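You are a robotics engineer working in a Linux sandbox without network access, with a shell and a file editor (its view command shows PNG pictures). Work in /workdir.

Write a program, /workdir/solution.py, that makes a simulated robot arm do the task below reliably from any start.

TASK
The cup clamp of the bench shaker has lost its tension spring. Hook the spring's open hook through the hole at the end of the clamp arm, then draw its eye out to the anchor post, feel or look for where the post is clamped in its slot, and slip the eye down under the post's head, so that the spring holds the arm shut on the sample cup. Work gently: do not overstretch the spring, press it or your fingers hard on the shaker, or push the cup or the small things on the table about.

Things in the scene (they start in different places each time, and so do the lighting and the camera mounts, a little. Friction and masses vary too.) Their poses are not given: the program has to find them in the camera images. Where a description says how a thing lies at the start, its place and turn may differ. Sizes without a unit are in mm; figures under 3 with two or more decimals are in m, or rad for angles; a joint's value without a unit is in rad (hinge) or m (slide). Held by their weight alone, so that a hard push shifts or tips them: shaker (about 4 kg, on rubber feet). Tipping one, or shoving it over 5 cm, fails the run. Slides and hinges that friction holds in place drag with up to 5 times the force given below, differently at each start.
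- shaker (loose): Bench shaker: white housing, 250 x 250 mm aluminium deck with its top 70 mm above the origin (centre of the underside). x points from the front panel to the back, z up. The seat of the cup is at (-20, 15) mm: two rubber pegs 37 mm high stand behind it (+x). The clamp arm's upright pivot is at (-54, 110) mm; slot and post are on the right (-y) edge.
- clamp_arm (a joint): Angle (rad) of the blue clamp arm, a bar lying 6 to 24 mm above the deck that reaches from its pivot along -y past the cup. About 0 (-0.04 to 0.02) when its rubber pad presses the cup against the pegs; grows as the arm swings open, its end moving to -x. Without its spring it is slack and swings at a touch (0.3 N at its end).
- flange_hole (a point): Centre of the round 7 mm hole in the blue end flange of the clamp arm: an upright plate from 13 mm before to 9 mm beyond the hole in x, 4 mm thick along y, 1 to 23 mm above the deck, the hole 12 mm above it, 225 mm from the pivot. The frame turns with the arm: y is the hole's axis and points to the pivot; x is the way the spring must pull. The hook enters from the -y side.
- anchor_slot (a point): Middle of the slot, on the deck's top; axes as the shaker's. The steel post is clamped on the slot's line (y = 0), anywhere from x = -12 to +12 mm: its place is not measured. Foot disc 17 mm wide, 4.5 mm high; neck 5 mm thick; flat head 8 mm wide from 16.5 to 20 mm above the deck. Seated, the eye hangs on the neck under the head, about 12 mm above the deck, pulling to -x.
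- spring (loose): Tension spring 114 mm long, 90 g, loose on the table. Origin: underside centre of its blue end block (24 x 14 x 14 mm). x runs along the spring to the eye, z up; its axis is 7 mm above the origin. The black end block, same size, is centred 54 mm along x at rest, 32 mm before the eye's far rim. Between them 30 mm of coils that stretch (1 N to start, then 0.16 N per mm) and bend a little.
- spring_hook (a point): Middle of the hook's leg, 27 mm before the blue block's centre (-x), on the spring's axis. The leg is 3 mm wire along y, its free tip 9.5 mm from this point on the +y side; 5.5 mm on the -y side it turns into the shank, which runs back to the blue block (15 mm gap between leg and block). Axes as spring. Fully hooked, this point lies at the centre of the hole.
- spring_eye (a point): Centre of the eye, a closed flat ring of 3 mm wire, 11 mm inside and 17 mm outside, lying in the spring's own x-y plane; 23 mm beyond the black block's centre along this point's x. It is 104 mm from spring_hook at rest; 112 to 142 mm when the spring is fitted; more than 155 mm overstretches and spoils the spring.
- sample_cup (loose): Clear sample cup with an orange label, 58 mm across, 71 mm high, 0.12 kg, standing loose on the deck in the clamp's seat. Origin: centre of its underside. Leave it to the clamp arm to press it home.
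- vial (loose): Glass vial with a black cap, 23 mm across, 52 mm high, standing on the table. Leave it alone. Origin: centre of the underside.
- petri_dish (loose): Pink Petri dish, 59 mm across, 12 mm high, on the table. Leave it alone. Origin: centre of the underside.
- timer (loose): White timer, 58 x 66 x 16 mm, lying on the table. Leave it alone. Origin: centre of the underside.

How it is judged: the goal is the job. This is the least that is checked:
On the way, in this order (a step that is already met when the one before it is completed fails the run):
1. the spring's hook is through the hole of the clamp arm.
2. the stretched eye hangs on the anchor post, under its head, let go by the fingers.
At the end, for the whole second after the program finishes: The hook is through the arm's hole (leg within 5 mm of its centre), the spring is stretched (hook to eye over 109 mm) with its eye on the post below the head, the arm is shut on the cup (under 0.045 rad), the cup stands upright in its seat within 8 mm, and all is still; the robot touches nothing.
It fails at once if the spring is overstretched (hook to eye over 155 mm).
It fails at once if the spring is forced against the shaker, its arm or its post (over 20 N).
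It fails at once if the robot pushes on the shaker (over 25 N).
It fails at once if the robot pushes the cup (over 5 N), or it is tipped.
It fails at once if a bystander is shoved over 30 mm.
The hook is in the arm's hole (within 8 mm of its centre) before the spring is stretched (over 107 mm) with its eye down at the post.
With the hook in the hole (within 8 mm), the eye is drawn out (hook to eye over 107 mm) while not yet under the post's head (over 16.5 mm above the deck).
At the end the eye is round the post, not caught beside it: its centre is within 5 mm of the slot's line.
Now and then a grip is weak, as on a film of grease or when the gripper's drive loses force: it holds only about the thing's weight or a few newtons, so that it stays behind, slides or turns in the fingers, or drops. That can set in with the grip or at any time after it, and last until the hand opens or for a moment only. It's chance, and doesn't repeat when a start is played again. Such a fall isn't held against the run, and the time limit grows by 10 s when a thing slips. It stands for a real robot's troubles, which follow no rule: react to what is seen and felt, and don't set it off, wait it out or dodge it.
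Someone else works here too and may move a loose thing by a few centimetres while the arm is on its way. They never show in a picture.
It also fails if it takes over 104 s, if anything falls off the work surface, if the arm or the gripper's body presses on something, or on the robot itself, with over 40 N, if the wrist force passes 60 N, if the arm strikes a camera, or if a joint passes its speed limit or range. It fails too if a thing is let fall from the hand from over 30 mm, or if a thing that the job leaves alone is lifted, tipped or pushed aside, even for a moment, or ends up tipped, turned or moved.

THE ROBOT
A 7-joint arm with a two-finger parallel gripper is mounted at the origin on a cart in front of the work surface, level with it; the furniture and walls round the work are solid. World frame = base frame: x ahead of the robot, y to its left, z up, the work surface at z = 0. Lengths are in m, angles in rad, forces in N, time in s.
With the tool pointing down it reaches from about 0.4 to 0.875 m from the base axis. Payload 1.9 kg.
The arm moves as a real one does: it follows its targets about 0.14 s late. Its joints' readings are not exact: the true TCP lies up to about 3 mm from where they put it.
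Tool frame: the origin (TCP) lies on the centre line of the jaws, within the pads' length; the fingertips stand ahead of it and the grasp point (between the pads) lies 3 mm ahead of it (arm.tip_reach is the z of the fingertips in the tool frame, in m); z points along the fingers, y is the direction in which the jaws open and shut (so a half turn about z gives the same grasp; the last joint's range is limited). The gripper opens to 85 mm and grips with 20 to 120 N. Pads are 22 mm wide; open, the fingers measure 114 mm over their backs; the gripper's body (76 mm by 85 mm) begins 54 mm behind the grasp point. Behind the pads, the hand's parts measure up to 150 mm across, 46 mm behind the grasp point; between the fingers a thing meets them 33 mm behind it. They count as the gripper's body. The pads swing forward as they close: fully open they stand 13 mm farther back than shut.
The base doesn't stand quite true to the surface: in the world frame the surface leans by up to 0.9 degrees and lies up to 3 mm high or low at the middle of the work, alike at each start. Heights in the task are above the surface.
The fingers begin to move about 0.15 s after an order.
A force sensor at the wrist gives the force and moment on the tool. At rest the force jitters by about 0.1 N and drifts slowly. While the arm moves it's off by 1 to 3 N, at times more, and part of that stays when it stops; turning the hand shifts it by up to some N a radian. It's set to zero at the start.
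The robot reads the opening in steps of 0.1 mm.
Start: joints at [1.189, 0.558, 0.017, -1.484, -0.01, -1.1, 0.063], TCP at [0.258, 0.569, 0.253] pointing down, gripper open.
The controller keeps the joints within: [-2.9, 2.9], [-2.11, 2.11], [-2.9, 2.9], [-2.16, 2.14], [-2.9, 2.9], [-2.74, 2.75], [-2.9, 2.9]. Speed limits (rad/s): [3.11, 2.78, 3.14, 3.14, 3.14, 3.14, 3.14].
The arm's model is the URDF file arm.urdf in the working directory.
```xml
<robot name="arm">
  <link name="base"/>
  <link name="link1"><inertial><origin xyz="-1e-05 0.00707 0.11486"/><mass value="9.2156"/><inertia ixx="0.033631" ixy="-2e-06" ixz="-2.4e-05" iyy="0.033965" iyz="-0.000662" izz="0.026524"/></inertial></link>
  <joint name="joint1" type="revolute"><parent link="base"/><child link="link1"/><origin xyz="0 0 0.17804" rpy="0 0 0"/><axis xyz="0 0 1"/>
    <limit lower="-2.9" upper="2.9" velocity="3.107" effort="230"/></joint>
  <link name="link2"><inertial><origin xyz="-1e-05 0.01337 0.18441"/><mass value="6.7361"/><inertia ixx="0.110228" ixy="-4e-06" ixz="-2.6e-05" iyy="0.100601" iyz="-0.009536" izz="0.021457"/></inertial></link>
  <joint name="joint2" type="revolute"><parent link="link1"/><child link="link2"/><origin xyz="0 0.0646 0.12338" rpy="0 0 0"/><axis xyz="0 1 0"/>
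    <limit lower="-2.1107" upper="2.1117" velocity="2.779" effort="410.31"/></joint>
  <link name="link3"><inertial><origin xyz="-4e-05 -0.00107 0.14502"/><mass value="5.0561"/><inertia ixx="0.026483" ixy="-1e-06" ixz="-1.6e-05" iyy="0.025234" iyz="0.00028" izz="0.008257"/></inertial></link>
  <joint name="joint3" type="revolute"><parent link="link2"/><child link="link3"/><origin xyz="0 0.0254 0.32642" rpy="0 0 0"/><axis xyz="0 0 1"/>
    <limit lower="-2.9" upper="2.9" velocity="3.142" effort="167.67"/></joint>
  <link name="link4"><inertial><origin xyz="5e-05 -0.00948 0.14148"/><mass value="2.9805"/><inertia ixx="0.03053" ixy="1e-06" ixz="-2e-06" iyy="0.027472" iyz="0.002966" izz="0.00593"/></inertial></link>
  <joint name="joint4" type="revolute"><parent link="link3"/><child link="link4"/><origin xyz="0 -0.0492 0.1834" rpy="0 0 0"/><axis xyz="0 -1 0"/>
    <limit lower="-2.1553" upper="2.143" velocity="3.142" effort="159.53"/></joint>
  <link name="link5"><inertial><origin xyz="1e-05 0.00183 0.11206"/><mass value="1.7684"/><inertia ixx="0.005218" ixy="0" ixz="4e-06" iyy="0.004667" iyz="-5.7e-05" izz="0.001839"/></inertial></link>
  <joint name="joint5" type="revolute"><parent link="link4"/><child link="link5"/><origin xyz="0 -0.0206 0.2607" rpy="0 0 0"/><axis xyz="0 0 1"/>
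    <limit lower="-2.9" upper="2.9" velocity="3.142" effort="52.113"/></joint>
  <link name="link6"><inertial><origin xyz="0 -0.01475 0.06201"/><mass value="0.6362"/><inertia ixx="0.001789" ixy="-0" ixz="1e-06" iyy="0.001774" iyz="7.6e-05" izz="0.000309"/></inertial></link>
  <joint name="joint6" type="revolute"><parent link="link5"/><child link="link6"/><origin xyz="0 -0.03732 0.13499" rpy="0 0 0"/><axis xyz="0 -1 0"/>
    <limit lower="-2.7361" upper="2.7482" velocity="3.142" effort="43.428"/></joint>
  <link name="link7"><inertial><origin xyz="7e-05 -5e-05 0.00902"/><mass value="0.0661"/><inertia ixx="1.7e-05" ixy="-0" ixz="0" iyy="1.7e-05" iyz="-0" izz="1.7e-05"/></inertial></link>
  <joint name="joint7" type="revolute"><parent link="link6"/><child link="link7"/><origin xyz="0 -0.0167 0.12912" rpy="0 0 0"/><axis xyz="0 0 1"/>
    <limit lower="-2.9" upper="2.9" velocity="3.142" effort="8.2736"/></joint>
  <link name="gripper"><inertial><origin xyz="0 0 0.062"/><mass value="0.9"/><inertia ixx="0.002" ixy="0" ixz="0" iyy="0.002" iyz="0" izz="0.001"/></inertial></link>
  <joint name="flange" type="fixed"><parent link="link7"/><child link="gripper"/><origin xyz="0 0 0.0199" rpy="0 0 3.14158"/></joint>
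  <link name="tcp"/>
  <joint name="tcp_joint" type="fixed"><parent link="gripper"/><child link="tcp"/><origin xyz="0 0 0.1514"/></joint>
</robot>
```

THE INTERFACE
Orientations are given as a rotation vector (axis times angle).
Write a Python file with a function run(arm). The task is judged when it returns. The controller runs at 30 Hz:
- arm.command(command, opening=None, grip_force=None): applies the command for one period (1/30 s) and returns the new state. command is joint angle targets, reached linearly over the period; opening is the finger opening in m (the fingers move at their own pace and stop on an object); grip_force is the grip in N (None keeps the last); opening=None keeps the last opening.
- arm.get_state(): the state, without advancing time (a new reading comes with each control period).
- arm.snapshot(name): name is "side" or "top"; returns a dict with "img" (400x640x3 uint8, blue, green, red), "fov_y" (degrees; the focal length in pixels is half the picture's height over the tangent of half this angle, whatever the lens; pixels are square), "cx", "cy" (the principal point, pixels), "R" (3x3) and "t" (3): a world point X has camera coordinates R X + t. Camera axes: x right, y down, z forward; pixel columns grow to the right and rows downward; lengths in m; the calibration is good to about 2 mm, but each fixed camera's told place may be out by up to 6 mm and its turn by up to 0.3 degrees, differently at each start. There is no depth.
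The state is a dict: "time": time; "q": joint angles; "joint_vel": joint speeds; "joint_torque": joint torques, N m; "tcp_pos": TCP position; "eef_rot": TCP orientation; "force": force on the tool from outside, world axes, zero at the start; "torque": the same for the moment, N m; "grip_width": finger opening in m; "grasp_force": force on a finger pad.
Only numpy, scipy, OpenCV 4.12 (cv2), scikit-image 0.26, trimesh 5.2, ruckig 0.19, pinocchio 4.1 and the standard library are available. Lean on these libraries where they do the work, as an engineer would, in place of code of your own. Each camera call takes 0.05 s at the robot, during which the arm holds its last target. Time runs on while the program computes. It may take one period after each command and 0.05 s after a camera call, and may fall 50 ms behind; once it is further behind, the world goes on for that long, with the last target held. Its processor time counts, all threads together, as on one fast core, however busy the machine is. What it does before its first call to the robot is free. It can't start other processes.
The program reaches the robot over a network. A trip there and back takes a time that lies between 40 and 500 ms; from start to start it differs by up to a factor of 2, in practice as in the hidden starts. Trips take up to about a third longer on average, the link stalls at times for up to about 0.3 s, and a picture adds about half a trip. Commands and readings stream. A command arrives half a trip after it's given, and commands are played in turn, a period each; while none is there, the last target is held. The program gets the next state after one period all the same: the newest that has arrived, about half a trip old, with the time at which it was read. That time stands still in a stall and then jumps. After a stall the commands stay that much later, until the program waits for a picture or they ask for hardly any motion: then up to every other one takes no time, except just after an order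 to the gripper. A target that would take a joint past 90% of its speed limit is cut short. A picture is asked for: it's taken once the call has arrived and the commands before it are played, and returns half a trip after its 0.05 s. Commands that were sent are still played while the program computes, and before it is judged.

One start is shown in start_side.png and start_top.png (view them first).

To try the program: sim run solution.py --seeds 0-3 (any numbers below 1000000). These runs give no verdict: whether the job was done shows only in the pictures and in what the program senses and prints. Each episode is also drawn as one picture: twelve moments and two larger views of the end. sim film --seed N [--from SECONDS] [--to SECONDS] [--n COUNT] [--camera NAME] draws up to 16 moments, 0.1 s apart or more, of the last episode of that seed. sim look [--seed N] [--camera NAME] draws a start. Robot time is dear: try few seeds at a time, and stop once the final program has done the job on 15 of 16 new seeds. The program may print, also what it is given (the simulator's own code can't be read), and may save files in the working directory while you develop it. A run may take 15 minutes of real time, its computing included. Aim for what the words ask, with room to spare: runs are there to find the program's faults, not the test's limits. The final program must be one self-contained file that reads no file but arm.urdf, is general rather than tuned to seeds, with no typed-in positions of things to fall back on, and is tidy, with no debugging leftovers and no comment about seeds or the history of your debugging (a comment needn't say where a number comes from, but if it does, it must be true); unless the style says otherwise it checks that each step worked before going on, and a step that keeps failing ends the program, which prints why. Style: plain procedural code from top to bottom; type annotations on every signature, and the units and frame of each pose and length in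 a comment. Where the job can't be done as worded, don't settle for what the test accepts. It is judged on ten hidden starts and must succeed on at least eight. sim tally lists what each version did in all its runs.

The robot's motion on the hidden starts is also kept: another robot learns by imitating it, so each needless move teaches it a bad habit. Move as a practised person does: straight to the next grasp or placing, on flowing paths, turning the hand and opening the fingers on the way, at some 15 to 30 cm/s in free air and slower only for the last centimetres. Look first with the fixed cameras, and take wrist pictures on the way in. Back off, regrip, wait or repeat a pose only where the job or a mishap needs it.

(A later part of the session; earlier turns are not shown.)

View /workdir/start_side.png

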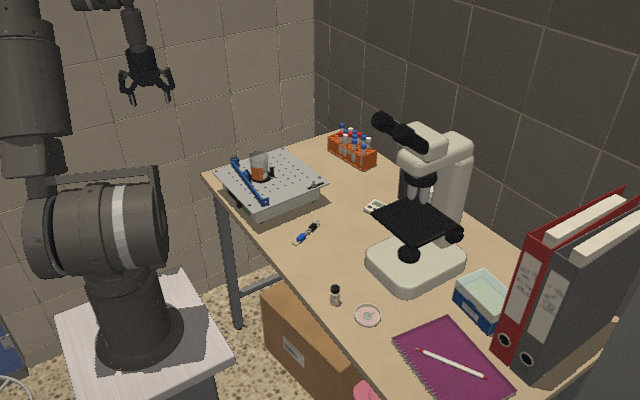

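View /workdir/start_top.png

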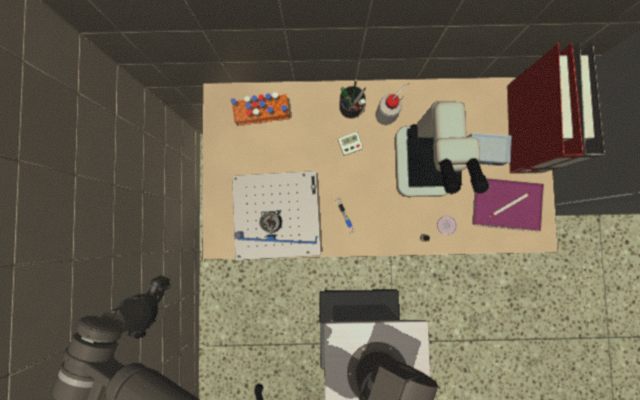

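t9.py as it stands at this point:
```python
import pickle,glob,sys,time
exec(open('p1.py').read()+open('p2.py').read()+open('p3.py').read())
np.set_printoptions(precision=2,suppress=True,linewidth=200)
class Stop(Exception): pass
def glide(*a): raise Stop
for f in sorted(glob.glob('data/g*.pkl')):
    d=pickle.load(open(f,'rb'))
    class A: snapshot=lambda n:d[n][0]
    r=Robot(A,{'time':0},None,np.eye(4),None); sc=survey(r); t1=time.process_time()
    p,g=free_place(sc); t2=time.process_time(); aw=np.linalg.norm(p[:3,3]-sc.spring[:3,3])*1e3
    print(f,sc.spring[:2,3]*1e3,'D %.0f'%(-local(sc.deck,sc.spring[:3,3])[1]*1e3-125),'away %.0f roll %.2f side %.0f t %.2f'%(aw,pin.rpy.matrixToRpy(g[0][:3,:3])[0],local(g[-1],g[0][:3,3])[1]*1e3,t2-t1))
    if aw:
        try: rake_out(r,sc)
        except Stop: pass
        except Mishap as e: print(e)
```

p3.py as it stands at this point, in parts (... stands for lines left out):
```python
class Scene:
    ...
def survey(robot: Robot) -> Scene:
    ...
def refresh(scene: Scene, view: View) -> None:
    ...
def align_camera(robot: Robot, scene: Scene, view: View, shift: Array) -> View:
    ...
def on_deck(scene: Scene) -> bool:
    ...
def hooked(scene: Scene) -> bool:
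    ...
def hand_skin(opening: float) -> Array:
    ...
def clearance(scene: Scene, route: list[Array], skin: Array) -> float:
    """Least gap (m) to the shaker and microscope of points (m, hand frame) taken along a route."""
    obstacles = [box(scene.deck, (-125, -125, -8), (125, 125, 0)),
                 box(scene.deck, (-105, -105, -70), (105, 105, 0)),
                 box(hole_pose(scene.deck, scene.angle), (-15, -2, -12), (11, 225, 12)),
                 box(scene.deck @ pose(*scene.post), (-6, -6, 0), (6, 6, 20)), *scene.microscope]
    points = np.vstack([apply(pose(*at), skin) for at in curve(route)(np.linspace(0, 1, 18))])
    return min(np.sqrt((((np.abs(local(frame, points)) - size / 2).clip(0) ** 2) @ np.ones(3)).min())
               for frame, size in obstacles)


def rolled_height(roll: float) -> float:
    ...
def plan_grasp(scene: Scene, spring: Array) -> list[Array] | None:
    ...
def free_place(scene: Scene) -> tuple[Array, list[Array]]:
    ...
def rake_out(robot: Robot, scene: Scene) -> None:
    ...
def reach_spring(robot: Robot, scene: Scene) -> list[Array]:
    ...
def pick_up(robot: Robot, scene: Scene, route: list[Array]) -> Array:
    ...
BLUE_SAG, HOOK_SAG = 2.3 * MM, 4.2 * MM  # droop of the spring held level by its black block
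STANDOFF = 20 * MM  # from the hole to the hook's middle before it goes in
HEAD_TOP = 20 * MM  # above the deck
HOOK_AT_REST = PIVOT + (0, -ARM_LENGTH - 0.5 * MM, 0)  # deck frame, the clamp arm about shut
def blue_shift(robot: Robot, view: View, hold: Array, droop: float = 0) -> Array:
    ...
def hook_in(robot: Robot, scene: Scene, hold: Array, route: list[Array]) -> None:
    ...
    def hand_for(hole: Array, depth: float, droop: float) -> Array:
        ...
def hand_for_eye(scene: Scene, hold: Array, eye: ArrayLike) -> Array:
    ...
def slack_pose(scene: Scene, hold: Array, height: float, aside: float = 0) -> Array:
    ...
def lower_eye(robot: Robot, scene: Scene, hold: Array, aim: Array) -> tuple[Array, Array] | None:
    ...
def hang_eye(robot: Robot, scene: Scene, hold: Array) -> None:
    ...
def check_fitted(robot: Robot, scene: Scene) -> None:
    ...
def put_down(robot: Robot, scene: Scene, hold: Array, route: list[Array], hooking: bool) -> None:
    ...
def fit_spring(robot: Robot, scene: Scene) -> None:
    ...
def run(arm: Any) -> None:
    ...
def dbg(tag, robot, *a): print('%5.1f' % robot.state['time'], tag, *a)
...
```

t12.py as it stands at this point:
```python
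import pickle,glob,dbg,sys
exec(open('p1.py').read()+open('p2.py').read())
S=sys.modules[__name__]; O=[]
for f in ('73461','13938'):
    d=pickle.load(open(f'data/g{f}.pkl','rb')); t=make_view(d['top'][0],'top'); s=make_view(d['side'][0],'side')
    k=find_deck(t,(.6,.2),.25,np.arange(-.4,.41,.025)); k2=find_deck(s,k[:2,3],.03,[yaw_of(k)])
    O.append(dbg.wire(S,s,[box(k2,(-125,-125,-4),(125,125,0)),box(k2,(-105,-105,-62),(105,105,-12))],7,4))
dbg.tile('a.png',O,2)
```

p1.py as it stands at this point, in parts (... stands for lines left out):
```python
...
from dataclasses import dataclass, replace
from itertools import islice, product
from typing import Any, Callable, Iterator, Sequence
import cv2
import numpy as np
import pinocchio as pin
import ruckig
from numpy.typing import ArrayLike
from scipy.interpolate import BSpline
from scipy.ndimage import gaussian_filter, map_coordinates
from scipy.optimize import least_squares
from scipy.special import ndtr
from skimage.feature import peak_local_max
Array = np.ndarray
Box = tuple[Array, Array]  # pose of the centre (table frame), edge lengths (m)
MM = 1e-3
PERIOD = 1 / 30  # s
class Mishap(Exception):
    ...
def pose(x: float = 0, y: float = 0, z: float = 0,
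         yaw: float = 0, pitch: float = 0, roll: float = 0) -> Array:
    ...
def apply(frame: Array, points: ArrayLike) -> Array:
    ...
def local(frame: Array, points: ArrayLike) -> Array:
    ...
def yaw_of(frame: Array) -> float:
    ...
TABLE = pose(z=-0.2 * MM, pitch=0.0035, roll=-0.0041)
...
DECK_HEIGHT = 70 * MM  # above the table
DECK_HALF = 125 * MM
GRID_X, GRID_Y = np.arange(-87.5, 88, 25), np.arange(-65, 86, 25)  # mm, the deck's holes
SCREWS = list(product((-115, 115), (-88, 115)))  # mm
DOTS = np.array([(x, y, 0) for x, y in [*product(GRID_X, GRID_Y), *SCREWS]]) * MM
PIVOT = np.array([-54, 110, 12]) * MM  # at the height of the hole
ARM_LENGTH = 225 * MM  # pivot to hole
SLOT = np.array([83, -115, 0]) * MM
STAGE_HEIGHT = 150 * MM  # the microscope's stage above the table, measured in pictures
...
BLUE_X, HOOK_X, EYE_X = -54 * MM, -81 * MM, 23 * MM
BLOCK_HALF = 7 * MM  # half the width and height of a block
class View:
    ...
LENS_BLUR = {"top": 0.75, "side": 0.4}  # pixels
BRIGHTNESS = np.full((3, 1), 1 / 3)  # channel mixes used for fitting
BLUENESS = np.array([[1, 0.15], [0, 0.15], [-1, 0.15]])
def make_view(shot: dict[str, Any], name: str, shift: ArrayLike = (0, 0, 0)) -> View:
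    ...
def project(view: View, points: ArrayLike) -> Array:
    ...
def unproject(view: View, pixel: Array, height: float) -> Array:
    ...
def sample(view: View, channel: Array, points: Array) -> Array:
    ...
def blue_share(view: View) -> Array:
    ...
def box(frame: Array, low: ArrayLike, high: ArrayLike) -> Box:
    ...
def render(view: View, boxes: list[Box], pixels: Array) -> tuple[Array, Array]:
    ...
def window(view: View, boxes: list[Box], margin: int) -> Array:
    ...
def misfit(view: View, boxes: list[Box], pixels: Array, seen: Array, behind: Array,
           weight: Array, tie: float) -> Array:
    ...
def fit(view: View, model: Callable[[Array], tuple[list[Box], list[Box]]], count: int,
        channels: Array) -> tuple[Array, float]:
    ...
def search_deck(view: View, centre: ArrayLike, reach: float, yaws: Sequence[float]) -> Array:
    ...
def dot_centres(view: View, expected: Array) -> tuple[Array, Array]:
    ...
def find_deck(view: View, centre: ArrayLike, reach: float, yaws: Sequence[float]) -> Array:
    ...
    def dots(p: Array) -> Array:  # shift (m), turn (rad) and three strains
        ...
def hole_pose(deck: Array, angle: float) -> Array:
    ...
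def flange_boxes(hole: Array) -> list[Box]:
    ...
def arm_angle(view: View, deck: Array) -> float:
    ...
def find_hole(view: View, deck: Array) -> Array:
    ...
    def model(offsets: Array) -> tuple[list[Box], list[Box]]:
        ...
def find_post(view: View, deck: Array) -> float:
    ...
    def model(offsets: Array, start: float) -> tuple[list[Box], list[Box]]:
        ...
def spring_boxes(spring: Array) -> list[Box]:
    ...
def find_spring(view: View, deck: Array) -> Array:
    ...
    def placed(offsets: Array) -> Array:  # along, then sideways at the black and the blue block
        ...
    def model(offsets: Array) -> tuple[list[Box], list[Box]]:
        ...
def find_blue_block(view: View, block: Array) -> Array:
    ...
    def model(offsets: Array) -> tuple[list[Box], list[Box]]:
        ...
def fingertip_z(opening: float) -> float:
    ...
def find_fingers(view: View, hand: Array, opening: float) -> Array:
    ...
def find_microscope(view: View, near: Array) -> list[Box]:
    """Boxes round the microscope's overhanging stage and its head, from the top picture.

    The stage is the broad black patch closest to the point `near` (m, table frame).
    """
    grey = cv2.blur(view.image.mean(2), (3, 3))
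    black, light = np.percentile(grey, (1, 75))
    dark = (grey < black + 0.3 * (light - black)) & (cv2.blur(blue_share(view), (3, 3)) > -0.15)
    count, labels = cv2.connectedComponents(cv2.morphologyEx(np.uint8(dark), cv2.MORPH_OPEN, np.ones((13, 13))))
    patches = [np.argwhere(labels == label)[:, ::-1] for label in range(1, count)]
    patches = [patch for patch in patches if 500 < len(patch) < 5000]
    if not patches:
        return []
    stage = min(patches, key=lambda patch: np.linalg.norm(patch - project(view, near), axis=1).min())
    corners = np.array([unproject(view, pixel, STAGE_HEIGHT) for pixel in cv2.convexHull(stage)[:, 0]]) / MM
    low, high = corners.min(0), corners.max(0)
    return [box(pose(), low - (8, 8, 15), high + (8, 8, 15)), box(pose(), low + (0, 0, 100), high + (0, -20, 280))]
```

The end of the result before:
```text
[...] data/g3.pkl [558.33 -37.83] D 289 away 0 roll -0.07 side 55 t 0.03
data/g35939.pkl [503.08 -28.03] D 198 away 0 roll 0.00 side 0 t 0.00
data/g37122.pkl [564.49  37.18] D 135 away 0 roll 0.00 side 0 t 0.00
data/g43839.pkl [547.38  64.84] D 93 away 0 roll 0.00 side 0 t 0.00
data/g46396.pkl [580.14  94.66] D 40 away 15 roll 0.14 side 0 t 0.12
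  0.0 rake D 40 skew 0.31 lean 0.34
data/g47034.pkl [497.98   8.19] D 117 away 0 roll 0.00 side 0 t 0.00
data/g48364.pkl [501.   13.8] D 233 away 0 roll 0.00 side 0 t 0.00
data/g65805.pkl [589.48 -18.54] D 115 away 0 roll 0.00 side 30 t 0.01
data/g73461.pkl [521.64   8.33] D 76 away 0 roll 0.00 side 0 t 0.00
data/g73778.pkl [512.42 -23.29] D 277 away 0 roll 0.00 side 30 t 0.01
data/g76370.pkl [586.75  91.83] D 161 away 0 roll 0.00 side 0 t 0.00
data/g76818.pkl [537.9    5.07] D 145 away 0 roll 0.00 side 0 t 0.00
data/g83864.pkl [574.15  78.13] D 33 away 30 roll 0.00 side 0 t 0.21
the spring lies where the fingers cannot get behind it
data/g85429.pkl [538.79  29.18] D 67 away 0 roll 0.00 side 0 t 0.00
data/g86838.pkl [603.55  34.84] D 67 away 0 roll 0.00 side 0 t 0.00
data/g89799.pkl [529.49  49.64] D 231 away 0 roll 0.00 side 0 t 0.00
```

```bash
cd /workdir; export OMP_NUM_THREADS=1 OPENBLAS_NUM_THREADS=1
cat > t14.py <<'E'
import pickle,glob,sys,time
src=open('p1.py').read()+open('p2.py').read()+open('p3.py').read()
src=src.replace("    return min(np.sqrt((((np.abs(local","    if V: print(['%.0f@%.0f'%(1e3*d.min(),1e3*(skin[d.argmin()%len(skin),2]+.022)) for d in [np.linalg.norm((np.abs(local(f,points))-s/2).clip(0),axis=1) for f,s in obstacles]])\n    return min(np.sqrt((((np.abs(local")
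exec(src); V=1
class Stop(Exception): pass
def glide(*a): raise Stop
for f in ('13938','83864'):
    d=pickle.load(open(f'data/g{f}.pkl','rb'))
    class A: snapshot=lambda n:d[n][0]
    r=Robot(A,{'time':0},None,np.eye(4),None); sc=survey(r); print(local(sc.deck,sc.spring[:3,3]),sc.post,sc.microscope[1][0][:3,3],sc.microscope[1][1])
    try: rake_out(r,sc)
    except (Stop,Mishap): pass
E
python t14.py
```

```text
[ 0.03191613 -0.14724265 -0.063     ] [ 0.07545517 -0.115       0.        ] [ 0.61203532 -0.16790785  0.34      ] [0.14880707 0.12263665 0.18      ]
['0@0', '4@48', '38@96', '0@60', '161@184', '157@364']
['0@0', '5@48', '39@96', '0@60', '154@192', '139@364']
['0@0', '6@0', '40@96', '0@60', '147@196', '122@368']
['0@0', '6@0', '40@96', '0@60', '139@204', '105@368']
['0@4', '6@0', '41@96', '0@60', '131@212', '88@368']
['0@44', '5@0', '42@96', '0@60', '123@216', '72@368']
['0@44', '5@0', '44@96', '2@60', '115@224', '57@368']
['0@44', '5@0', '45@92', '4@60', '106@228', '43@368']
['0@48', '5@0', '47@92', '5@56', '98@232', '33@368']
['1@48', '5@0', '48@92', '7@56', '89@240', '28@368']
['2@48', '5@0', '50@92', '9@76', '80@244', '16@368']
['3@48', '5@0', '52@92', '10@76', '71@248', '13@364']
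['4@48', '5@0', '54@92', '12@76', '61@252', '13@364']
  0.0 rake D 22 skew 0.07 lean 0.58
[ 0.04808973 -0.15777202 -0.063     ] [ 0.09445542 -0.115       0.        ] [ 0.6138609 -0.1658211  0.34     ] [0.16022342 0.12255468 0.18      ]
['0@0', '10@72', '57@96', '0@64', '124@180', '119@360']
['0@44', '13@48', '58@96', '0@64', '117@184', '102@360']
['0@44', '14@0', '58@96', '1@64', '110@192', '84@364']
['0@44', '13@0', '59@96', '3@60', '103@196', '67@368']
['0@48', '13@0', '60@96', '5@60', '95@200', '49@368']
['1@48', '13@0', '61@96', '7@60', '88@204', '31@368']
['2@48', '13@0', '63@96', '9@60', '80@208', '15@368']
['4@48', '13@0', '64@96', '11@76', '72@216', '0@368']
['5@48', '12@0', '66@96', '11@76', '63@220', '0@340']
['7@48', '12@0', '68@92', '13@76', '55@220', '0@304']
['8@48', '12@0', '69@92', '14@76', '47@224', '0@284']
['10@48', '12@0', '71@92', '16@76', '38@228', '0@352']
['12@48', '12@0', '73@92', '19@76', '29@232', '0@324']
```

```bash
cd /workdir; export OMP_NUM_THREADS=1 OPENBLAS_NUM_THREADS=1; sed -i 's/high + (0, -20, 280)/high + (0, -30, 280)/' p1.py; python t9.py | grep -A1 -E "13938|83864"
cat > mk.sh <<'E'
(cat p1.py p2.py p3.py; echo "$1"; cat rec.py) > dev.py
E
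sh mk.sh "TAG='r3'"; sim run dev.py --seeds 1,2,3,15 2>&1 || true
```

```text
data/g13938.pkl [504.18 116.7 ] D 22 away 30 roll 0.14 side 0 t 0.24
  0.0 rake D 22 skew 0.07 lean 0.58
--
data/g83864.pkl [574.15  78.13] D 33 away 30 roll 0.00 side 0 t 0.19
  0.0 rake D 33 skew 0.35 lean 0.38
seed 1: ran (53.48 s, 1.01 s of it while the program computed)
  peaks (forces smoothed over 0.04 s; joint_speed as a share of its limit): {'wrist_N': 10.94, 'joint_speed': 0.26}
  printed:
      7.6 pick roll -0.14 yaw -0.42 side 55 blue [ 0.08 -1.66 -0.24] 13.4 False
     10.5 hover blue [-1.27 -0.95 -0.  ] hole r 225.2 angle [0.11 0.12]
     12.3 in True [-1.7  -0.57 -0.91]
     15.1 drawn post 81.1 aside 2.9 pull [-4.69 -0.82 -0.74] lag [-3.84 -0.46  0.73 -0.05 -0.6   1.08  1.07]
     16.3 past False [ 0.54  0.25 22.83] [0.34 2.47 2.66]
     19.0 touch aim [0. 0.] [0.34 2.47 2.66] slip [-0.35 -1.85 -0.  ]
     21.1 drawn post 81.1 aside 4.8 pull [-6.1  -1.07 -0.43] lag [-2.07 -0.4   0.73  0.18 -0.61  0.97  1.99]
     22.4 past False [ 0.96  2.68 22.8 ] [0.87 1.93 2.51]
     25.1 touch aim [0.5 2.5] [0.87 1.93 2.51] slip [-0.56 -1.44  0.  ]
     27.1 drawn post 81.1 aside 4.6 pull [-5.72 -1.31 -0.88] lag [-1.81 -0.36 -0.61  0.2   0.92  0.87  1.49]
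     28.4 past False [-0.38  2.06 22.62] [1.22 1.62 2.83]
     31.1 touch aim [-1.  2.] [1.22 1.62 2.83] slip [-0.68 -1.69 -0.  ]
     33.2 drawn post 81.1 aside 3.9 pull [-6.29 -1.13 -0.5 ] lag [-2.29 -0.56  0.72  0.26 -0.7   1.25  2.73]
     34.5 past False [ 3.    1.87 22.54] [1.04 0.89 3.04]
     37.2 touch aim [2.75 1.75] [1.04 0.89 3.04] slip [-0.52 -1.57 -0.  ]
    39.9 s: the eye would not go over the post
     44.4 pick roll 0.00 yaw 0.09 side 0 blue [ 1.16  0.84 -0.  ] 13.3 True
     46.3 drawn post 81.1 aside 2.9 pull [-5.32  1.69 -5.04] lag [-0.05  0.11 -0.44  0.32  0.51  0.32  0.83]
     48.7 past True [-0.16 -0.49 19.28] [0.72 0.36 0.73]
     49.7 down [-1.76 -0.68 13.5 ] [1.08 0.01 1.38]
     51.9 final angle -0.021 black 0.9 [ 2.18  0.37 -0.  ]
    The spring is fitted.
    log 50297
seed 2: ran (34.03 s, 0.52 s of it while the program computed)
  peaks (forces smoothed over 0.04 s; joint_speed as a share of its limit): {'wrist_N': 7.67, 'joint_speed': 0.17}; upsets: ['spring was moved 19 mm at 3.0 s']
  printed:
      6.5 pick roll -0.00 yaw -0.09 side 0 blue [-0.25 -1.1  -0.  ] 13.2 False
      9.3 hover blue [-0.32  1.53  0.  ] hole r 225.9 angle [0.14 0.15]
     11.0 in True [-0.3  -0.65 -0.74]
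     14.1 drawn post 88.0 aside 0.0 pull [-6.49  0.05 -1.24] lag [-0.06 -0.55  0.03  0.05 -1.13  1.39  0.05]
     16.0 past False [-0.42  0.04 20.35] [ 0.33 -1.46  2.8 ]
     18.7 touch aim [0. 0.] [ 0.33 -1.46  2.8 ] slip [-1.31 -2.06 -0.  ]
     20.9 drawn post 88.0 aside 0.0 pull [-6.88 -0.6  -1.19] lag [-0.12 -0.6   0.02  0.28  0.62  1.42 -0.21]
     22.5 past False [ 1.39  1.74 21.34] [0.61 0.48 3.27]
     25.1 touch aim [1.25 1.75] [0.61 0.48 3.27] slip [-1.27 -1.76 -0.  ]
     27.2 drawn post 88.0 aside 0.0 pull [-7.01  0.17 -0.49] lag [-0.05 -0.47  0.02  0.32  0.59  1.25 -0.22]
     29.5 past True [-1.46 -2.58 19.15] [0.4  0.18 0.6 ]
     30.5 down [-3.25 -3.4  13.21] [0.69 1.33 0.25]
     32.6 final angle -0.011 black 2.0 [ 2.21  2.09 -0.  ]
    The spring is fitted.
    log 64438
seed 3: ran (29.33 s, 0.58 s of it while the program computed)
  peaks (forces smoothed over 0.04 s; joint_speed as a share of its limit): {'wrist_N': 9.49, 'joint_speed': 0.16}; upsets: ['spring was moved 25 mm at 2.7 s']
  printed:
      6.8 pick roll 0.00 yaw -0.14 side 0 blue [-0.16 -0.03  0.  ] 13.2 False
     10.2 hover blue [ 0.38 -0.14 -0.  ] hole r 225.6 angle [0.1 0.1]
     12.0 in True [ 0.27 -0.4  -1.67]
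     14.6 drawn post 80.6 aside 0.0 pull [-5.39  0.21 -0.63] lag [-0.03 -0.03 -0.16  0.06 -1.26  0.26  0.07]
     17.0 past True [-0.21 -0.07 19.25] [0.21 1.93 0.52]
     20.4 touch aim [0. 0.] [4.43 4.11 3.14] slip [-2.25 -3.35  0.  ]
     22.4 drawn post 80.6 aside 0.0 pull [-5.55  1.02 -0.79] lag [-0.09 -0.05 -0.18  0.13 -1.27  0.5  -0.11]
     24.8 past True [ 0.39  1.52 19.16] [0.01 0.67 0.43]
     25.8 down [-1.18  0.82 13.5 ] [0.61 0.39 1.09]
     27.9 final angle -0.013 black 1.4 [ 1.99 -0.41 -0.  ]
    The spring is fitted.
    log 63934
seed 15: stopped at 53.66 s: the arm or the gripper's body pressed on something with over 40 N (gripper body on microscope_c4) (53.66 s, 1.38 s of it while the program computed)
  peaks (forces smoothed over 0.04 s; joint_speed as a share of its limit): {'wrist_N': 46.23, 'joint_speed': 0.44}
  printed:
      4.2 rake D 23 skew 0.08 lean 0.54
     16.2 pick roll 0.00 yaw -0.81 side 0 blue [-0.27  0.87 -0.  ] 13.2 False
     18.9 hover blue [-0.77 -2.09 -0.  ] hole r 225.1 angle [0.13 0.14]
     20.8 in True [ 0.47 -1.06 -0.42]
     23.6 drawn post 75.5 aside 0.0 pull [-4.86 -0.08 -0.89] lag [-0.06 -0.03 -0.5   0.06 -0.9   0.24  0.03]
     25.3 past False [ 0.69 -0.22 21.28] [0.86 1.35 2.98]
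     27.7 touch aim [0. 0.] [0.86 1.35 2.98] slip [-1.05 -1.28  0.  ]
     29.6 drawn post 75.5 aside 0.0 pull [-4.55 -1.65 -0.67] lag [-0.01  0.02  0.51  0.1  -0.29  0.24  0.02]
     31.5 past False [-1.38 -1.09 20.3 ] [ 0.93 -1.47  2.56]
     34.0 touch aim [-1.5 -1.5] [ 0.93 -1.47  2.56] slip [-0.94 -1.62 -0.  ]
     35.9 drawn post 75.5 aside 0.0 pull [-4.32 -0.19 -0.26] lag [-0.03 -0.03 -0.5   0.1  -0.22  0.2   0.02]
     37.5 past False [ 1.42  1.69 21.4 ] [1.2  2.27 2.13]
     40.0 touch aim [0.75 2.25] [1.2  2.27 2.13] slip [-1.03 -1.34  0.  ]
     41.8 drawn post 75.5 aside 0.0 pull [-5.13 -1.77 -0.54] lag [-0.01  0.1  -0.28  0.14  1.22  0.19  0.18]
     43.5 past False [ 2.57  4.71 21.23] [-0.61 -0.68  3.42]
     46.1 touch aim [2.   3.75] [-0.61 -0.68  3.42] slip [-0.99 -1.72  0.  ]
    48.6 s: the eye would not go over the post
    EXC , hand, opening)
        ~~~~^^^^^^^^^^^^^^^^^^^^^^
      File "/workdir/dev.py", line 538, in step
        state = robot.arm.command(robot.joints, opening, None if opening is None else GRIP)
      File "/workdir/dev.py", line 983, in command
        def command(s,q,o=None,g=None): r=s.a.command(q,o,g); s.log.append(('c',r,np.array(q),o)); return r
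                                          ~~~~~~~~~~~^^^^^^^
    Over: ended
    
    log 13938
seed 1 drawn, picture: /workdir/pics/film_43_1.png
seed 2 drawn, picture: /workdir/pics/film_43_2.png
seed 3 drawn, picture: /workdir/pics/film_43_3.png
seed 15 drawn, picture: /workdir/pics/film_43_15.png
4 run
```

```bash
cd /workdir && cat p1.py
```

```bash
cd /workdir && cat p2.py p3.py
```

```bash
cd /workdir && cat rec.py mk.sh pl.py pics.py; ls; sim tally
```

```text
"""Fit the tension spring to the cup clamp of the bench shaker.

The spring is held by its black block for the whole job: picked up, hooked into the clamp
arm, drawn out, and lowered over the post. Things are measured by fitting box models to
the pictures; the hook and the eye go in under force guard.

Units: m, rad, N and s; `* MM` marks millimetres. Poses are 4x4 matrices. Frames:
  table   the world frame levelled onto the work surface (z = 0 on it); the default frame
  deck    the shaker's axes, origin in the middle of the deck's top
  hole    the clamp arm's axes, origin at the centre of the flange's hole
  spring  the spring's axes, origin at the centre of the black block
  hand    the tool frame turned half round x: origin at the TCP, z up along the fingers
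"""
from dataclasses import dataclass, replace
from itertools import islice, product
from typing import Any, Callable, Iterator, Sequence

import cv2
import numpy as np
import pinocchio as pin
import ruckig
from numpy.typing import ArrayLike
from scipy.interpolate import BSpline
from scipy.ndimage import gaussian_filter, map_coordinates
from scipy.optimize import least_squares
from scipy.special import ndtr
from skimage.feature import peak_local_max

Array = np.ndarray
Box = tuple[Array, Array]  # pose of the centre (table frame), edge lengths (m)

MM = 1e-3
PERIOD = 1 / 30  # s


class Mishap(Exception):
    """A step did not work."""


def pose(x: float = 0, y: float = 0, z: float = 0,
         yaw: float = 0, pitch: float = 0, roll: float = 0) -> Array:
    """Pose from a shift (m) and z-y-x angles (rad)."""
    frame = np.eye(4)
    frame[:3, :3] = pin.rpy.rpyToMatrix(roll, pitch, yaw)
    frame[:3, 3] = x, y, z
    return frame


def apply(frame: Array, points: ArrayLike) -> Array:
    """Points (m) given in `frame`, expressed in that frame's parent."""
    return np.asarray(points) @ frame[:3, :3].T + frame[:3, 3]


def local(frame: Array, points: ArrayLike) -> Array:
    """Points (m) given in the parent of `frame`, expressed in `frame`."""
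    return (np.asarray(points) - frame[:3, 3]) @ frame[:3, :3]


def yaw_of(frame: Array) -> float:
    """Heading (rad) of a frame's x axis in its parent."""
    return float(np.arctan2(frame[1, 0], frame[0, 0]))


# Table frame in the world frame. The lean is the same at each start; it was measured by
# fitting the deck in both cameras over many starts.
TABLE = pose(z=-0.2 * MM, pitch=0.0035, roll=-0.0041)

# The shaker. Lengths in m, deck frame; the dots and the slot were measured in pictures.
DECK_HEIGHT = 70 * MM  # above the table
DECK_HALF = 125 * MM
GRID_X, GRID_Y = np.arange(-87.5, 88, 25), np.arange(-65, 86, 25)  # mm, the deck's holes
SCREWS = list(product((-115, 115), (-88, 115)))  # mm
DOTS = np.array([(x, y, 0) for x, y in [*product(GRID_X, GRID_Y), *SCREWS]]) * MM
PIVOT = np.array([-54, 110, 12]) * MM  # at the height of the hole
ARM_LENGTH = 225 * MM  # pivot to hole
SLOT = np.array([83, -115, 0]) * MM

STAGE_HEIGHT = 150 * MM  # the microscope's stage above the table, measured in pictures

# The spring at rest. Lengths in m along x of the spring frame.
BLUE_X, HOOK_X, EYE_X = -54 * MM, -81 * MM, 23 * MM
BLOCK_HALF = 7 * MM  # half the width and height of a block


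# ---------------------------------------------------------------- pictures

@dataclass
class View:
    """A picture with its camera."""
    image: Array  # blue, green, red
    camera: Array  # pose of the camera, table frame
    focal: float  # pixels
    centre: Array  # principal point, pixels
    blur: float  # standard deviation of the lens's blur, pixels


LENS_BLUR = {"top": 0.75, "side": 0.4}  # pixels
BRIGHTNESS = np.full((3, 1), 1 / 3)  # channel mixes used for fitting
BLUENESS = np.array([[1, 0.15], [0, 0.15], [-1, 0.15]])


def make_view(shot: dict[str, Any], name: str, shift: ArrayLike = (0, 0, 0)) -> View:
    """View of a snapshot, with the camera's told place corrected by `shift` (m, table)."""
    world = np.eye(4)
    world[:3, :3], world[:3, 3] = shot["R"], shot["t"]
    focal = shot["img"].shape[0] / 2 / np.tan(np.radians(shot["fov_y"]) / 2)
    return View(shot["img"].astype(np.float32), pose(*shift) @ np.linalg.inv(world @ TABLE),
                focal, np.array([shot["cx"], shot["cy"]]), LENS_BLUR[name])


def project(view: View, points: ArrayLike) -> Array:
    """Pixels (column, row) of points (m, table frame)."""
    seen = local(view.camera, points)
    return seen[..., :2] / seen[..., 2:] * view.focal + view.centre


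def unproject(view: View, pixel: Array, height: float) -> Array:
    """Point (m, table frame) seen at a pixel, given its height (m) above the table."""
    ray = view.camera[:3, :3] @ np.append((pixel - view.centre) / view.focal, 1)
    return view.camera[:3, 3] + ray * (height - view.camera[2, 3]) / ray[2]


def sample(view: View, channel: Array, points: Array) -> Array:
    """Values of a one-channel picture at points (m, table frame)."""
    pixels = project(view, points)
    return map_coordinates(channel, [pixels[..., 1], pixels[..., 0]], order=1, mode="nearest")


def blue_share(view: View) -> Array:
    """How blue each pixel is, whatever its brightness: about 0 for grey, 0.5 for blue."""
    blue, red = view.image[..., 0], view.image[..., 2]
    return (blue - red) / (blue + red + 20)


def box(frame: Array, low: ArrayLike, high: ArrayLike) -> Box:
    """Box between two corners given in mm in `frame` (a pose in the table frame)."""
    low, high = np.array(low) * MM, np.array(high) * MM
    centre = frame.copy()
    centre[:3, 3] = apply(frame, (low + high) / 2)
    return centre, high - low


def render(view: View, boxes: list[Box], pixels: Array) -> tuple[Array, Array]:
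    """Share of each pixel taken by each box's three near faces, and by the background.

    The boxes are listed from far to near. A face is drawn as two crossed, blurred strips.
    """
    frames = np.array([frame for frame, _ in boxes])
    sizes = np.array([size for _, size in boxes])
    axes = frames[:, :3, :3].transpose(0, 2, 1) * sizes[:, :, None] / 2
    middle = frames[:, None, :3, 3]
    middle = middle + axes * np.sign((axes * (view.camera[:3, 3] - middle)).sum(2, keepdims=True))
    centre = project(view, middle)
    first, second = (project(view, middle + np.roll(axes, k, 1)) - centre for k in (1, 2))
    area = np.abs(first[..., 0] * second[..., 1] - first[..., 1] * second[..., 0])[..., None]
    cover = np.ones((len(boxes), 3, len(pixels)))
    for edge in first, second:
        length = np.linalg.norm(edge, axis=2, keepdims=True) + 1e-9
        normal = edge[..., ::-1] * (1, -1) / length
        across = normal @ pixels.T - (normal * centre).sum(2, keepdims=True)
        half = area / length
        cover *= ndtr((half - across) / view.blur) - ndtr((-half - across) / view.blur)
    rest = np.ones(len(pixels))
    for faces in cover[::-1]:
        total = faces.sum(0)
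        faces *= rest / np.maximum(total, 1)
        rest = rest * (1 - np.minimum(total, 1))
    return cover.reshape(-1, len(pixels)), rest


def window(view: View, boxes: list[Box], margin: int) -> Array:
    """Grid of pixels (rows x columns x 2) round the boxes, with a margin in pixels."""
    corners = np.array(list(product((-0.5, 0.5), repeat=3)))
    pixels = np.vstack([project(view, apply(frame, corners * size)) for frame, size in boxes])
    low, high = pixels.min(0).astype(int) - margin, pixels.max(0).astype(int) + margin + 2
    if (low < 0).any() or (high > view.image.shape[1::-1]).any():
        raise Mishap("a thing lies outside the picture")
    return np.stack(np.meshgrid(np.arange(low[0], high[0]), np.arange(low[1], high[1])), -1)


def misfit(view: View, boxes: list[Box], pixels: Array, seen: Array, behind: Array,
           weight: Array, tie: float) -> Array:
    """Picture minus model at the pixels, each face having the colour that suits it best.

    `tie` (in pixels' worth) pulls the colours of one box's faces together.
    """
    cover, rest = render(view, boxes, pixels)
    own = seen - rest[:, None] * behind
    alike = tie * np.kron(np.eye(len(boxes)), np.eye(3) - 1 / 3) + 1e-4 * np.eye(len(cover))
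    colours = np.linalg.solve(cover * weight @ cover.T + alike, cover * weight @ own)
    return own - cover.T @ colours


def fit(view: View, model: Callable[[Array], tuple[list[Box], list[Box]]], count: int,
        channels: Array) -> tuple[Array, float]:
    """Fit `count` offsets (m, near zero) of a model to the picture; returns them and the misfit.

    The model gives all its boxes, and those whose pixels are compared. The background is
    filled in from the pixels round the model, and stray pixels are weighted down.
    """
    offsets, probe = np.zeros(count), 0.1 * MM
    for reach, tie in (4, 100), (2, 5), (1, 0.2), (1, 0.2):  # pixels; from coarse to fine
        boxes, focus = model(offsets)
        grid = window(view, focus, 5)
        pixels = grid.reshape(-1, 2)
        seen = view.image[grid[..., 1], grid[..., 0]] @ channels
        clear = render(view, boxes, pixels)[1].reshape(*grid.shape[:2], 1) ** 40 + 1e-12
        spread = cv2.GaussianBlur(np.dstack([seen * clear, clear]), (15, 15), reach)
        behind = spread[..., :-1] / spread[..., -1:]
        used = render(replace(view, blur=view.blur + 0.3 * reach), focus, pixels)[1] < 0.95
        data = pixels[used], seen.reshape(len(pixels), -1)[used], behind.reshape(len(pixels), -1)[used]
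        weight = np.ones(used.sum())
        for _ in range(3):
            error = misfit(view, model(offsets)[0], *data, weight, tie)
            root = np.sqrt(weight)[:, None]
            slopes = np.array([((misfit(view, model(offsets + step)[0], *data, weight, tie) - error) * root).ravel()
                               for step in probe * np.eye(count)]) / probe
            change = np.linalg.lstsq(slopes.T, -(error * root).ravel(), rcond=None)[0]
            offsets = offsets + change.clip(-1.5 * MM, 1.5 * MM)
            size = np.linalg.norm(error, axis=1)
            weight = 1 / (1 + (size / (3 * np.median(size))) ** 2)
    return offsets, float(np.sqrt((error ** 2).mean()))


# ---------------------------------------------------------------- finding things

def search_deck(view: View, centre: ArrayLike, reach: float, yaws: Sequence[float]) -> Array:
    """Rough pose of the deck, within `reach` (m) of `centre` (x, y in m, table frame)."""
    cell, half = 2.5 * MM, 64
    grey = view.image.mean(2)
    dark = 1 - grey / np.maximum(cv2.morphologyEx(grey, cv2.MORPH_CLOSE, np.ones((5, 5))), 1)
    steps = np.arange(-reach - half * cell, reach + half * cell, cell)
    x, y = np.meshgrid(centre[0] + steps, centre[1] + steps, indexing="ij")
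    plan = sample(view, np.minimum(dark, 0.3), np.dstack([x, y, np.full_like(x, DECK_HEIGHT)]))
    plan = cv2.GaussianBlur(plan, (0, 0), 0.7)
    # Marks as x, y (mm, deck frame) and weight; the blank border tells the grid's rows apart.
    marks = np.array([*product(GRID_X, GRID_Y, [1]), *((*screw, 3) for screw in SCREWS),
                      *product(range(58, 110, 5), [-115], [1]),
                      *product(GRID_X, (-90, 110), [-0.7]), *product((-112.5, 112.5), GRID_Y, [-0.7])])
    matches = []
    for yaw in yaws:
        cells = np.round(marks[:, :2] * MM @ pose(yaw=yaw)[:2, :2].T / cell + half).astype(int)
        template = np.zeros((2 * half + 1, 2 * half + 1), np.float32)
        template[cells[:, 0], cells[:, 1]] = marks[:, 2]
        template = cv2.GaussianBlur(template, (0, 0), 1) - cv2.GaussianBlur(template, (0, 0), 2.5)
        _, score, _, (j, i) = cv2.minMaxLoc(cv2.matchTemplate(plan, template, cv2.TM_CCORR))
        matches.append((score, x[i + half, 0], y[0, j + half], DECK_HEIGHT, yaw))
    return pose(*max(matches)[1:])


def dot_centres(view: View, expected: Array) -> tuple[Array, Array]:
    """Centres (pixels) of dark dots near the expected pixels, and which dots stand clear."""
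    near = np.round(expected).astype(int)[:, None] + list(product(range(-3, 4), repeat=2))
    near = near.clip(0, np.array(view.image.shape[1::-1]) - 1)
    grey = view.image[near[..., 1], near[..., 0]].mean(2)
    radius = np.linalg.norm(near - expected[:, None], axis=2)
    low, level, high = np.nanpercentile(np.where(radius > 2.4, np.where(radius < 3.4, grey, np.nan), np.nan),
                                        (10, 50, 90), axis=1)
    dark = np.clip(0.975 - grey / (level[:, None] + 1e-6), 0, None) * (radius < 2.4)
    mass = dark.sum(1)
    clear = (high - low < 0.12 * level) & (mass > 0.12) & (mass < 4)
    return (dark[..., None] * near).sum(1)[clear] / mass[clear, None], clear


def find_deck(view: View, centre: ArrayLike, reach: float, yaws: Sequence[float]) -> Array:
    """Pose of the deck (table frame), from its dots. Arguments as for search_deck.

    The camera's errors stretch the picture a little, so the dots may stretch too, about the
    deck's right edge: the pose is truest there, where the spring goes.
    """
    edge = np.array([-30, -115, 0]) * MM  # deck frame
    rough = search_deck(view, centre, reach, yaws) @ pose(*edge)

    def dots(p: Array) -> Array:  # shift (m), turn (rad) and three strains
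        strain = np.array([[p[3], p[4], 0], [p[4], p[5], 0], [0, 0, 0]])
        return project(view, apply(rough @ pose(p[0], p[1], 0, p[2]), (DOTS - edge) @ (np.eye(3) + strain)))

    best = np.zeros(6)
    for _ in range(3):
        found, clear = dot_centres(view, dots(best))
        if clear.sum() < 8:
            raise Mishap("the shaker's deck was not found")
        result = least_squares(lambda p: np.append(dots(p)[clear] - found, 25 * p[3:]), best,
                               loss="cauchy", f_scale=0.25, x_scale=(MM, MM, 0.01, 0.01, 0.01, 0.01))
        best = result.x
    if np.median(np.abs(result.fun)) > 0.35:
        raise Mishap("the deck's dots do not fit")
    return rough @ pose(best[0], best[1], 0, best[2]) @ pose(*-edge)


def hole_pose(deck: Array, angle: float) -> Array:
    """Pose of the flange's hole (table frame) with the clamp arm open by `angle` (rad)."""
    return deck @ pose(*PIVOT, yaw=-angle) @ pose(y=-ARM_LENGTH)


def flange_boxes(hole: Array) -> list[Box]:
    """The end of the bar, the flange and its hole, for the hole's pose in the table frame."""
    return [box(hole, (-13, -1, -6), (-7, 75, 12)), box(hole, (-13, -2, -11), (9, 2, 11)),
            box(hole, (-2, -1, -1.5), (2, 1, 1.5))]


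def arm_angle(view: View, deck: Array) -> float:
    """Angle (rad) of the clamp arm, from the upper far edge of its blue bar."""
    edge = np.array([[(x, y, 12) for y in range(8, 100, 3)] for x in (-10, -4)]) * MM  # hole frame
    angles = np.arange(-0.06, 0.45, 0.003)
    blue = sample(view, blue_share(view), np.array([apply(hole_pose(deck, a), edge) for a in angles]))
    contrast = np.median(blue[:, 0] - blue[:, 1], axis=1)
    if contrast.max() < 0.04:
        raise Mishap("the clamp arm was not found")
    return float(np.average(angles, weights=(contrast - 0.7 * contrast.max()).clip(0)))


def find_hole(view: View, deck: Array) -> Array:
    """Pose of the flange's hole (table frame)."""
    rough = hole_pose(deck, arm_angle(view, deck))

    def model(offsets: Array) -> tuple[list[Box], list[Box]]:
        hole = rough @ pose(*offsets)
        return flange_boxes(hole), [box(hole, (-13, -2, -11), (9, 20, 11))]

    offsets, _ = fit(view, model, 2, BLUENESS)
    if np.linalg.norm(offsets) > 5 * MM:
        raise Mishap("the flange was not found at the end of the clamp arm")
    return rough @ pose(*offsets)


def find_post(view: View, deck: Array) -> float:
    """Place of the post along its slot (m, from the slot's middle)."""
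    def model(offsets: Array, start: float) -> tuple[list[Box], list[Box]]:
        slot = deck @ pose(*SLOT) @ pose(offsets[1], offsets[2])
        post = slot @ pose(start + offsets[0])
        post = post @ pose(yaw=np.arctan2(*local(post, view.camera[:3, 3])[1::-1]))
        parts = [box(slot, (-27, -4, 0), (27, 4, 0.2)), box(post, (-7.5, -7.5, 0), (7.5, 7.5, 4.5)),
                 box(post, (-2, -2.4, 4.5), (2, 2.4, 16.5)), box(post, (-3.4, -3.7, 16.5), (3.4, 3.7, 20))]
        return [box(slot, (-42, -10, -4), (42, 45, 0)), box(slot, (28, 23, 0), (36, 31, 1)), *parts], parts

    region = [box(deck @ pose(*SLOT), (-30, -6, 0), (30, 9, 20))]
    pixels = window(view, region, 0).reshape(-1, 2)
    pixels = pixels[render(view, region, pixels)[1] < 0.5]
    seen = view.image[pixels[:, 1], pixels[:, 0]] @ BRIGHTNESS
    start = min(np.arange(-12, 13, 2) * MM, key=lambda x: (
        misfit(view, model(np.zeros(3), x)[0], pixels, seen, seen, np.ones(len(pixels)), 0.2) ** 2).sum())
    return start + fit(view, lambda offsets: model(offsets, start), 3, BRIGHTNESS)[0][0]


def spring_boxes(spring: Array) -> list[Box]:
    """Black block, coils and blue block, for the spring's pose in the table frame."""
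    return [box(spring, (-12, -7, -7), (12, 7, 7)), box(spring, (-42, -4.5, -4.5), (-12, 4.5, 4.5)),
            box(spring, (-66, -7, -7), (-42, 7, 7))]


def find_spring(view: View, deck: Array) -> Array:
    """Pose (table frame) of the spring, lying on the table or the deck."""
    blue = cv2.GaussianBlur(blue_share(view), (0, 0), 1)
    light = np.log(cv2.GaussianBlur(view.image.mean(2), (0, 0), 0.7) + 10)
    # Probes (m, from the blue block) at the blue block, coils and black block: middle, two flanks.
    probes = np.array([[(x, y, 0) for y in (0, -22, 22)] for x in (0, 27, 54)]) * MM
    yaws = np.arange(-np.pi, np.pi, 0.03)
    turned = np.array([apply(pose(yaw=yaw), probes) for yaw in yaws])
    candidates = []
    for peak in peak_local_max(blue, min_distance=2, threshold_abs=0.1)[:, ::-1]:
        place = unproject(view, peak, DECK_HEIGHT + BLOCK_HALF)
        x, y, _ = local(deck, place)
        if max(abs(x), abs(y)) > DECK_HALF + 5 * MM:
            place = unproject(view, peak, BLOCK_HALF)
        elif y > -70 * MM:  # the clamp arm's side of the deck
            continue
        if not 0.3 < np.hypot(*place[:2]) < 0.9:  # out of reach
            continue
        blues, lights = sample(view, blue, place + turned), sample(view, light, place + turned)
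        bluer, darker = blues[..., :1] - blues[..., 1:], lights[..., 1:] - lights[..., :1]
        coils = np.hypot(2 * bluer[:, 1], darker[:, 1]).min(1)
        black = darker[:, 2].min(1).clip(0) + darker[:, 2].mean(1).clip(0)
        plain = blues.min(axis=(1, 2)) > -0.4  # not among orange or red things
        score = bluer[:, 0].min(1).clip(0) * (0.1 + coils.clip(0, 0.3)) * black * plain
        candidates.append((score.max(), *place, yaws[score.argmax()]))
    if not candidates or max(candidates)[0] < 0.01:
        raise Mishap("the spring was not found")
    rough = pose(*max(candidates)[1:]) @ pose(-BLUE_X)

    def placed(offsets: Array) -> Array:  # along, then sideways at the black and the blue block
        return rough @ pose(offsets[0], offsets[1], yaw=(offsets[2] - offsets[1]) / BLUE_X)

    def model(offsets: Array) -> tuple[list[Box], list[Box]]:
        boxes = spring_boxes(placed(offsets))
        return sorted(boxes, key=lambda part: -local(view.camera, part[0][:3, 3])[2]), boxes[::2]

    return placed(fit(view, model, 3, np.eye(3))[0])


def find_blue_block(view: View, block: Array) -> Array:
    """Shift (m, table frame, level) from the blue block's expected pose to where it is seen."""
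    blue = cv2.GaussianBlur(blue_share(view), (0, 0), 1.5)
    near = np.round(project(view, block[:3, 3])).astype(int) + list(product(range(-4, 5), repeat=2))
    values = blue[near[:, 1], near[:, 0]]
    if values.max() < 0.1:
        raise Mishap("the spring's blue block is not where it should be")
    pixel = np.average(near, axis=0, weights=(values - 0.7 * values.max()).clip(0))
    start = unproject(view, pixel, block[2, 3]) - block[:3, 3]

    def model(offsets: Array) -> tuple[list[Box], list[Box]]:
        boxes = spring_boxes(pose(*start) @ pose(*offsets) @ block @ pose(-BLUE_X))
        return boxes[1:], boxes[2:]

    return start + np.append(fit(view, model, 2, BLUENESS)[0], 0)


def fingertip_z(opening: float) -> float:
    """Height (m, hand frame) of the fingertips, which swing forward as the opening (m) shrinks."""
    return -22 * MM + 57.5 * MM - np.sqrt((57.5 * MM) ** 2 - (opening / 2 - 5.7 * MM) ** 2)


def find_fingers(view: View, hand: Array, opening: float) -> Array:
    """Shift (m, table frame, level) from the open fingers' expected place to where they are seen."""
    tip, gap = fingertip_z(opening) / MM + 5, opening / 2 / MM  # their dark faces end 5 mm short
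    pads = [box(hand, (-11, gap, tip), (11, gap + 1, tip + 38)),
            box(hand, (-7, -gap - 12, tip + 2), (7, -gap - 6.5, tip + 38))]
    links = [box(hand, (-10, -gap - 20, tip + 42), (10, gap + 20, tip + 90))]
    tips = [box(hand, (-15, y - 4, tip - 5), (15, y + 4, tip + 22)) for y in (gap, -gap - 8)]
    zoom, reach = 3, 7  # template cells a pixel; pixels searched each way
    grid, wide = window(view, tips, 0), window(view, tips, reach)
    cells = (cv2.resize(grid.astype(np.float32), None, fx=zoom, fy=zoom)).reshape(-1, 2)
    shape = zoom * grid.shape[0], zoom * grid.shape[1]
    template = render(view, pads + links, cells)[1].reshape(shape).astype(np.float32)
    mask = (1 - render(view, tips, cells)[1]).reshape(shape).astype(np.float32)
    grey = view.image[wide[..., 1], wide[..., 0]].mean(2)
    lit = np.clip((grey - np.percentile(grey, 8) - 10) / 35, 0, 1).astype(np.float32)
    errors = cv2.matchTemplate(cv2.resize(lit, None, fx=zoom, fy=zoom), template, cv2.TM_SQDIFF, mask=mask)
    error, _, best, _ = cv2.minMaxLoc(errors / (mask ** 2).sum())
    if error > 0.2:
        raise Mishap("the fingers were not found in the picture")
    tip_point = apply(hand, (0, 0, tip * MM))
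    return unproject(view, project(view, tip_point) + np.array(best) / zoom - reach, tip_point[2]) - tip_point


def find_microscope(view: View, near: Array) -> list[Box]:
    """Boxes round the microscope's overhanging stage and its head, from the top picture.

    The stage is the broad black patch closest to the point `near` (m, table frame).
    """
    grey = cv2.blur(view.image.mean(2), (3, 3))
    black, light = np.percentile(grey, (1, 75))
    dark = (grey < black + 0.3 * (light - black)) & (cv2.blur(blue_share(view), (3, 3)) > -0.15)
    count, labels = cv2.connectedComponents(cv2.morphologyEx(np.uint8(dark), cv2.MORPH_OPEN, np.ones((13, 13))))
    patches = [np.argwhere(labels == label)[:, ::-1] for label in range(1, count)]
    patches = [patch for patch in patches if 500 < len(patch) < 5000]
    if not patches:
        return []
    stage = min(patches, key=lambda patch: np.linalg.norm(patch - project(view, near), axis=1).min())
    corners = np.array([unproject(view, pixel, STAGE_HEIGHT) for pixel in cv2.convexHull(stage)[:, 0]]) / MM
    low, high = corners.min(0), corners.max(0)
    return [box(pose(), low - (8, 8, 15), high + (8, 8, 15)), box(pose(), low + (0, 0, 100), high + (0, -30, 280))]
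```

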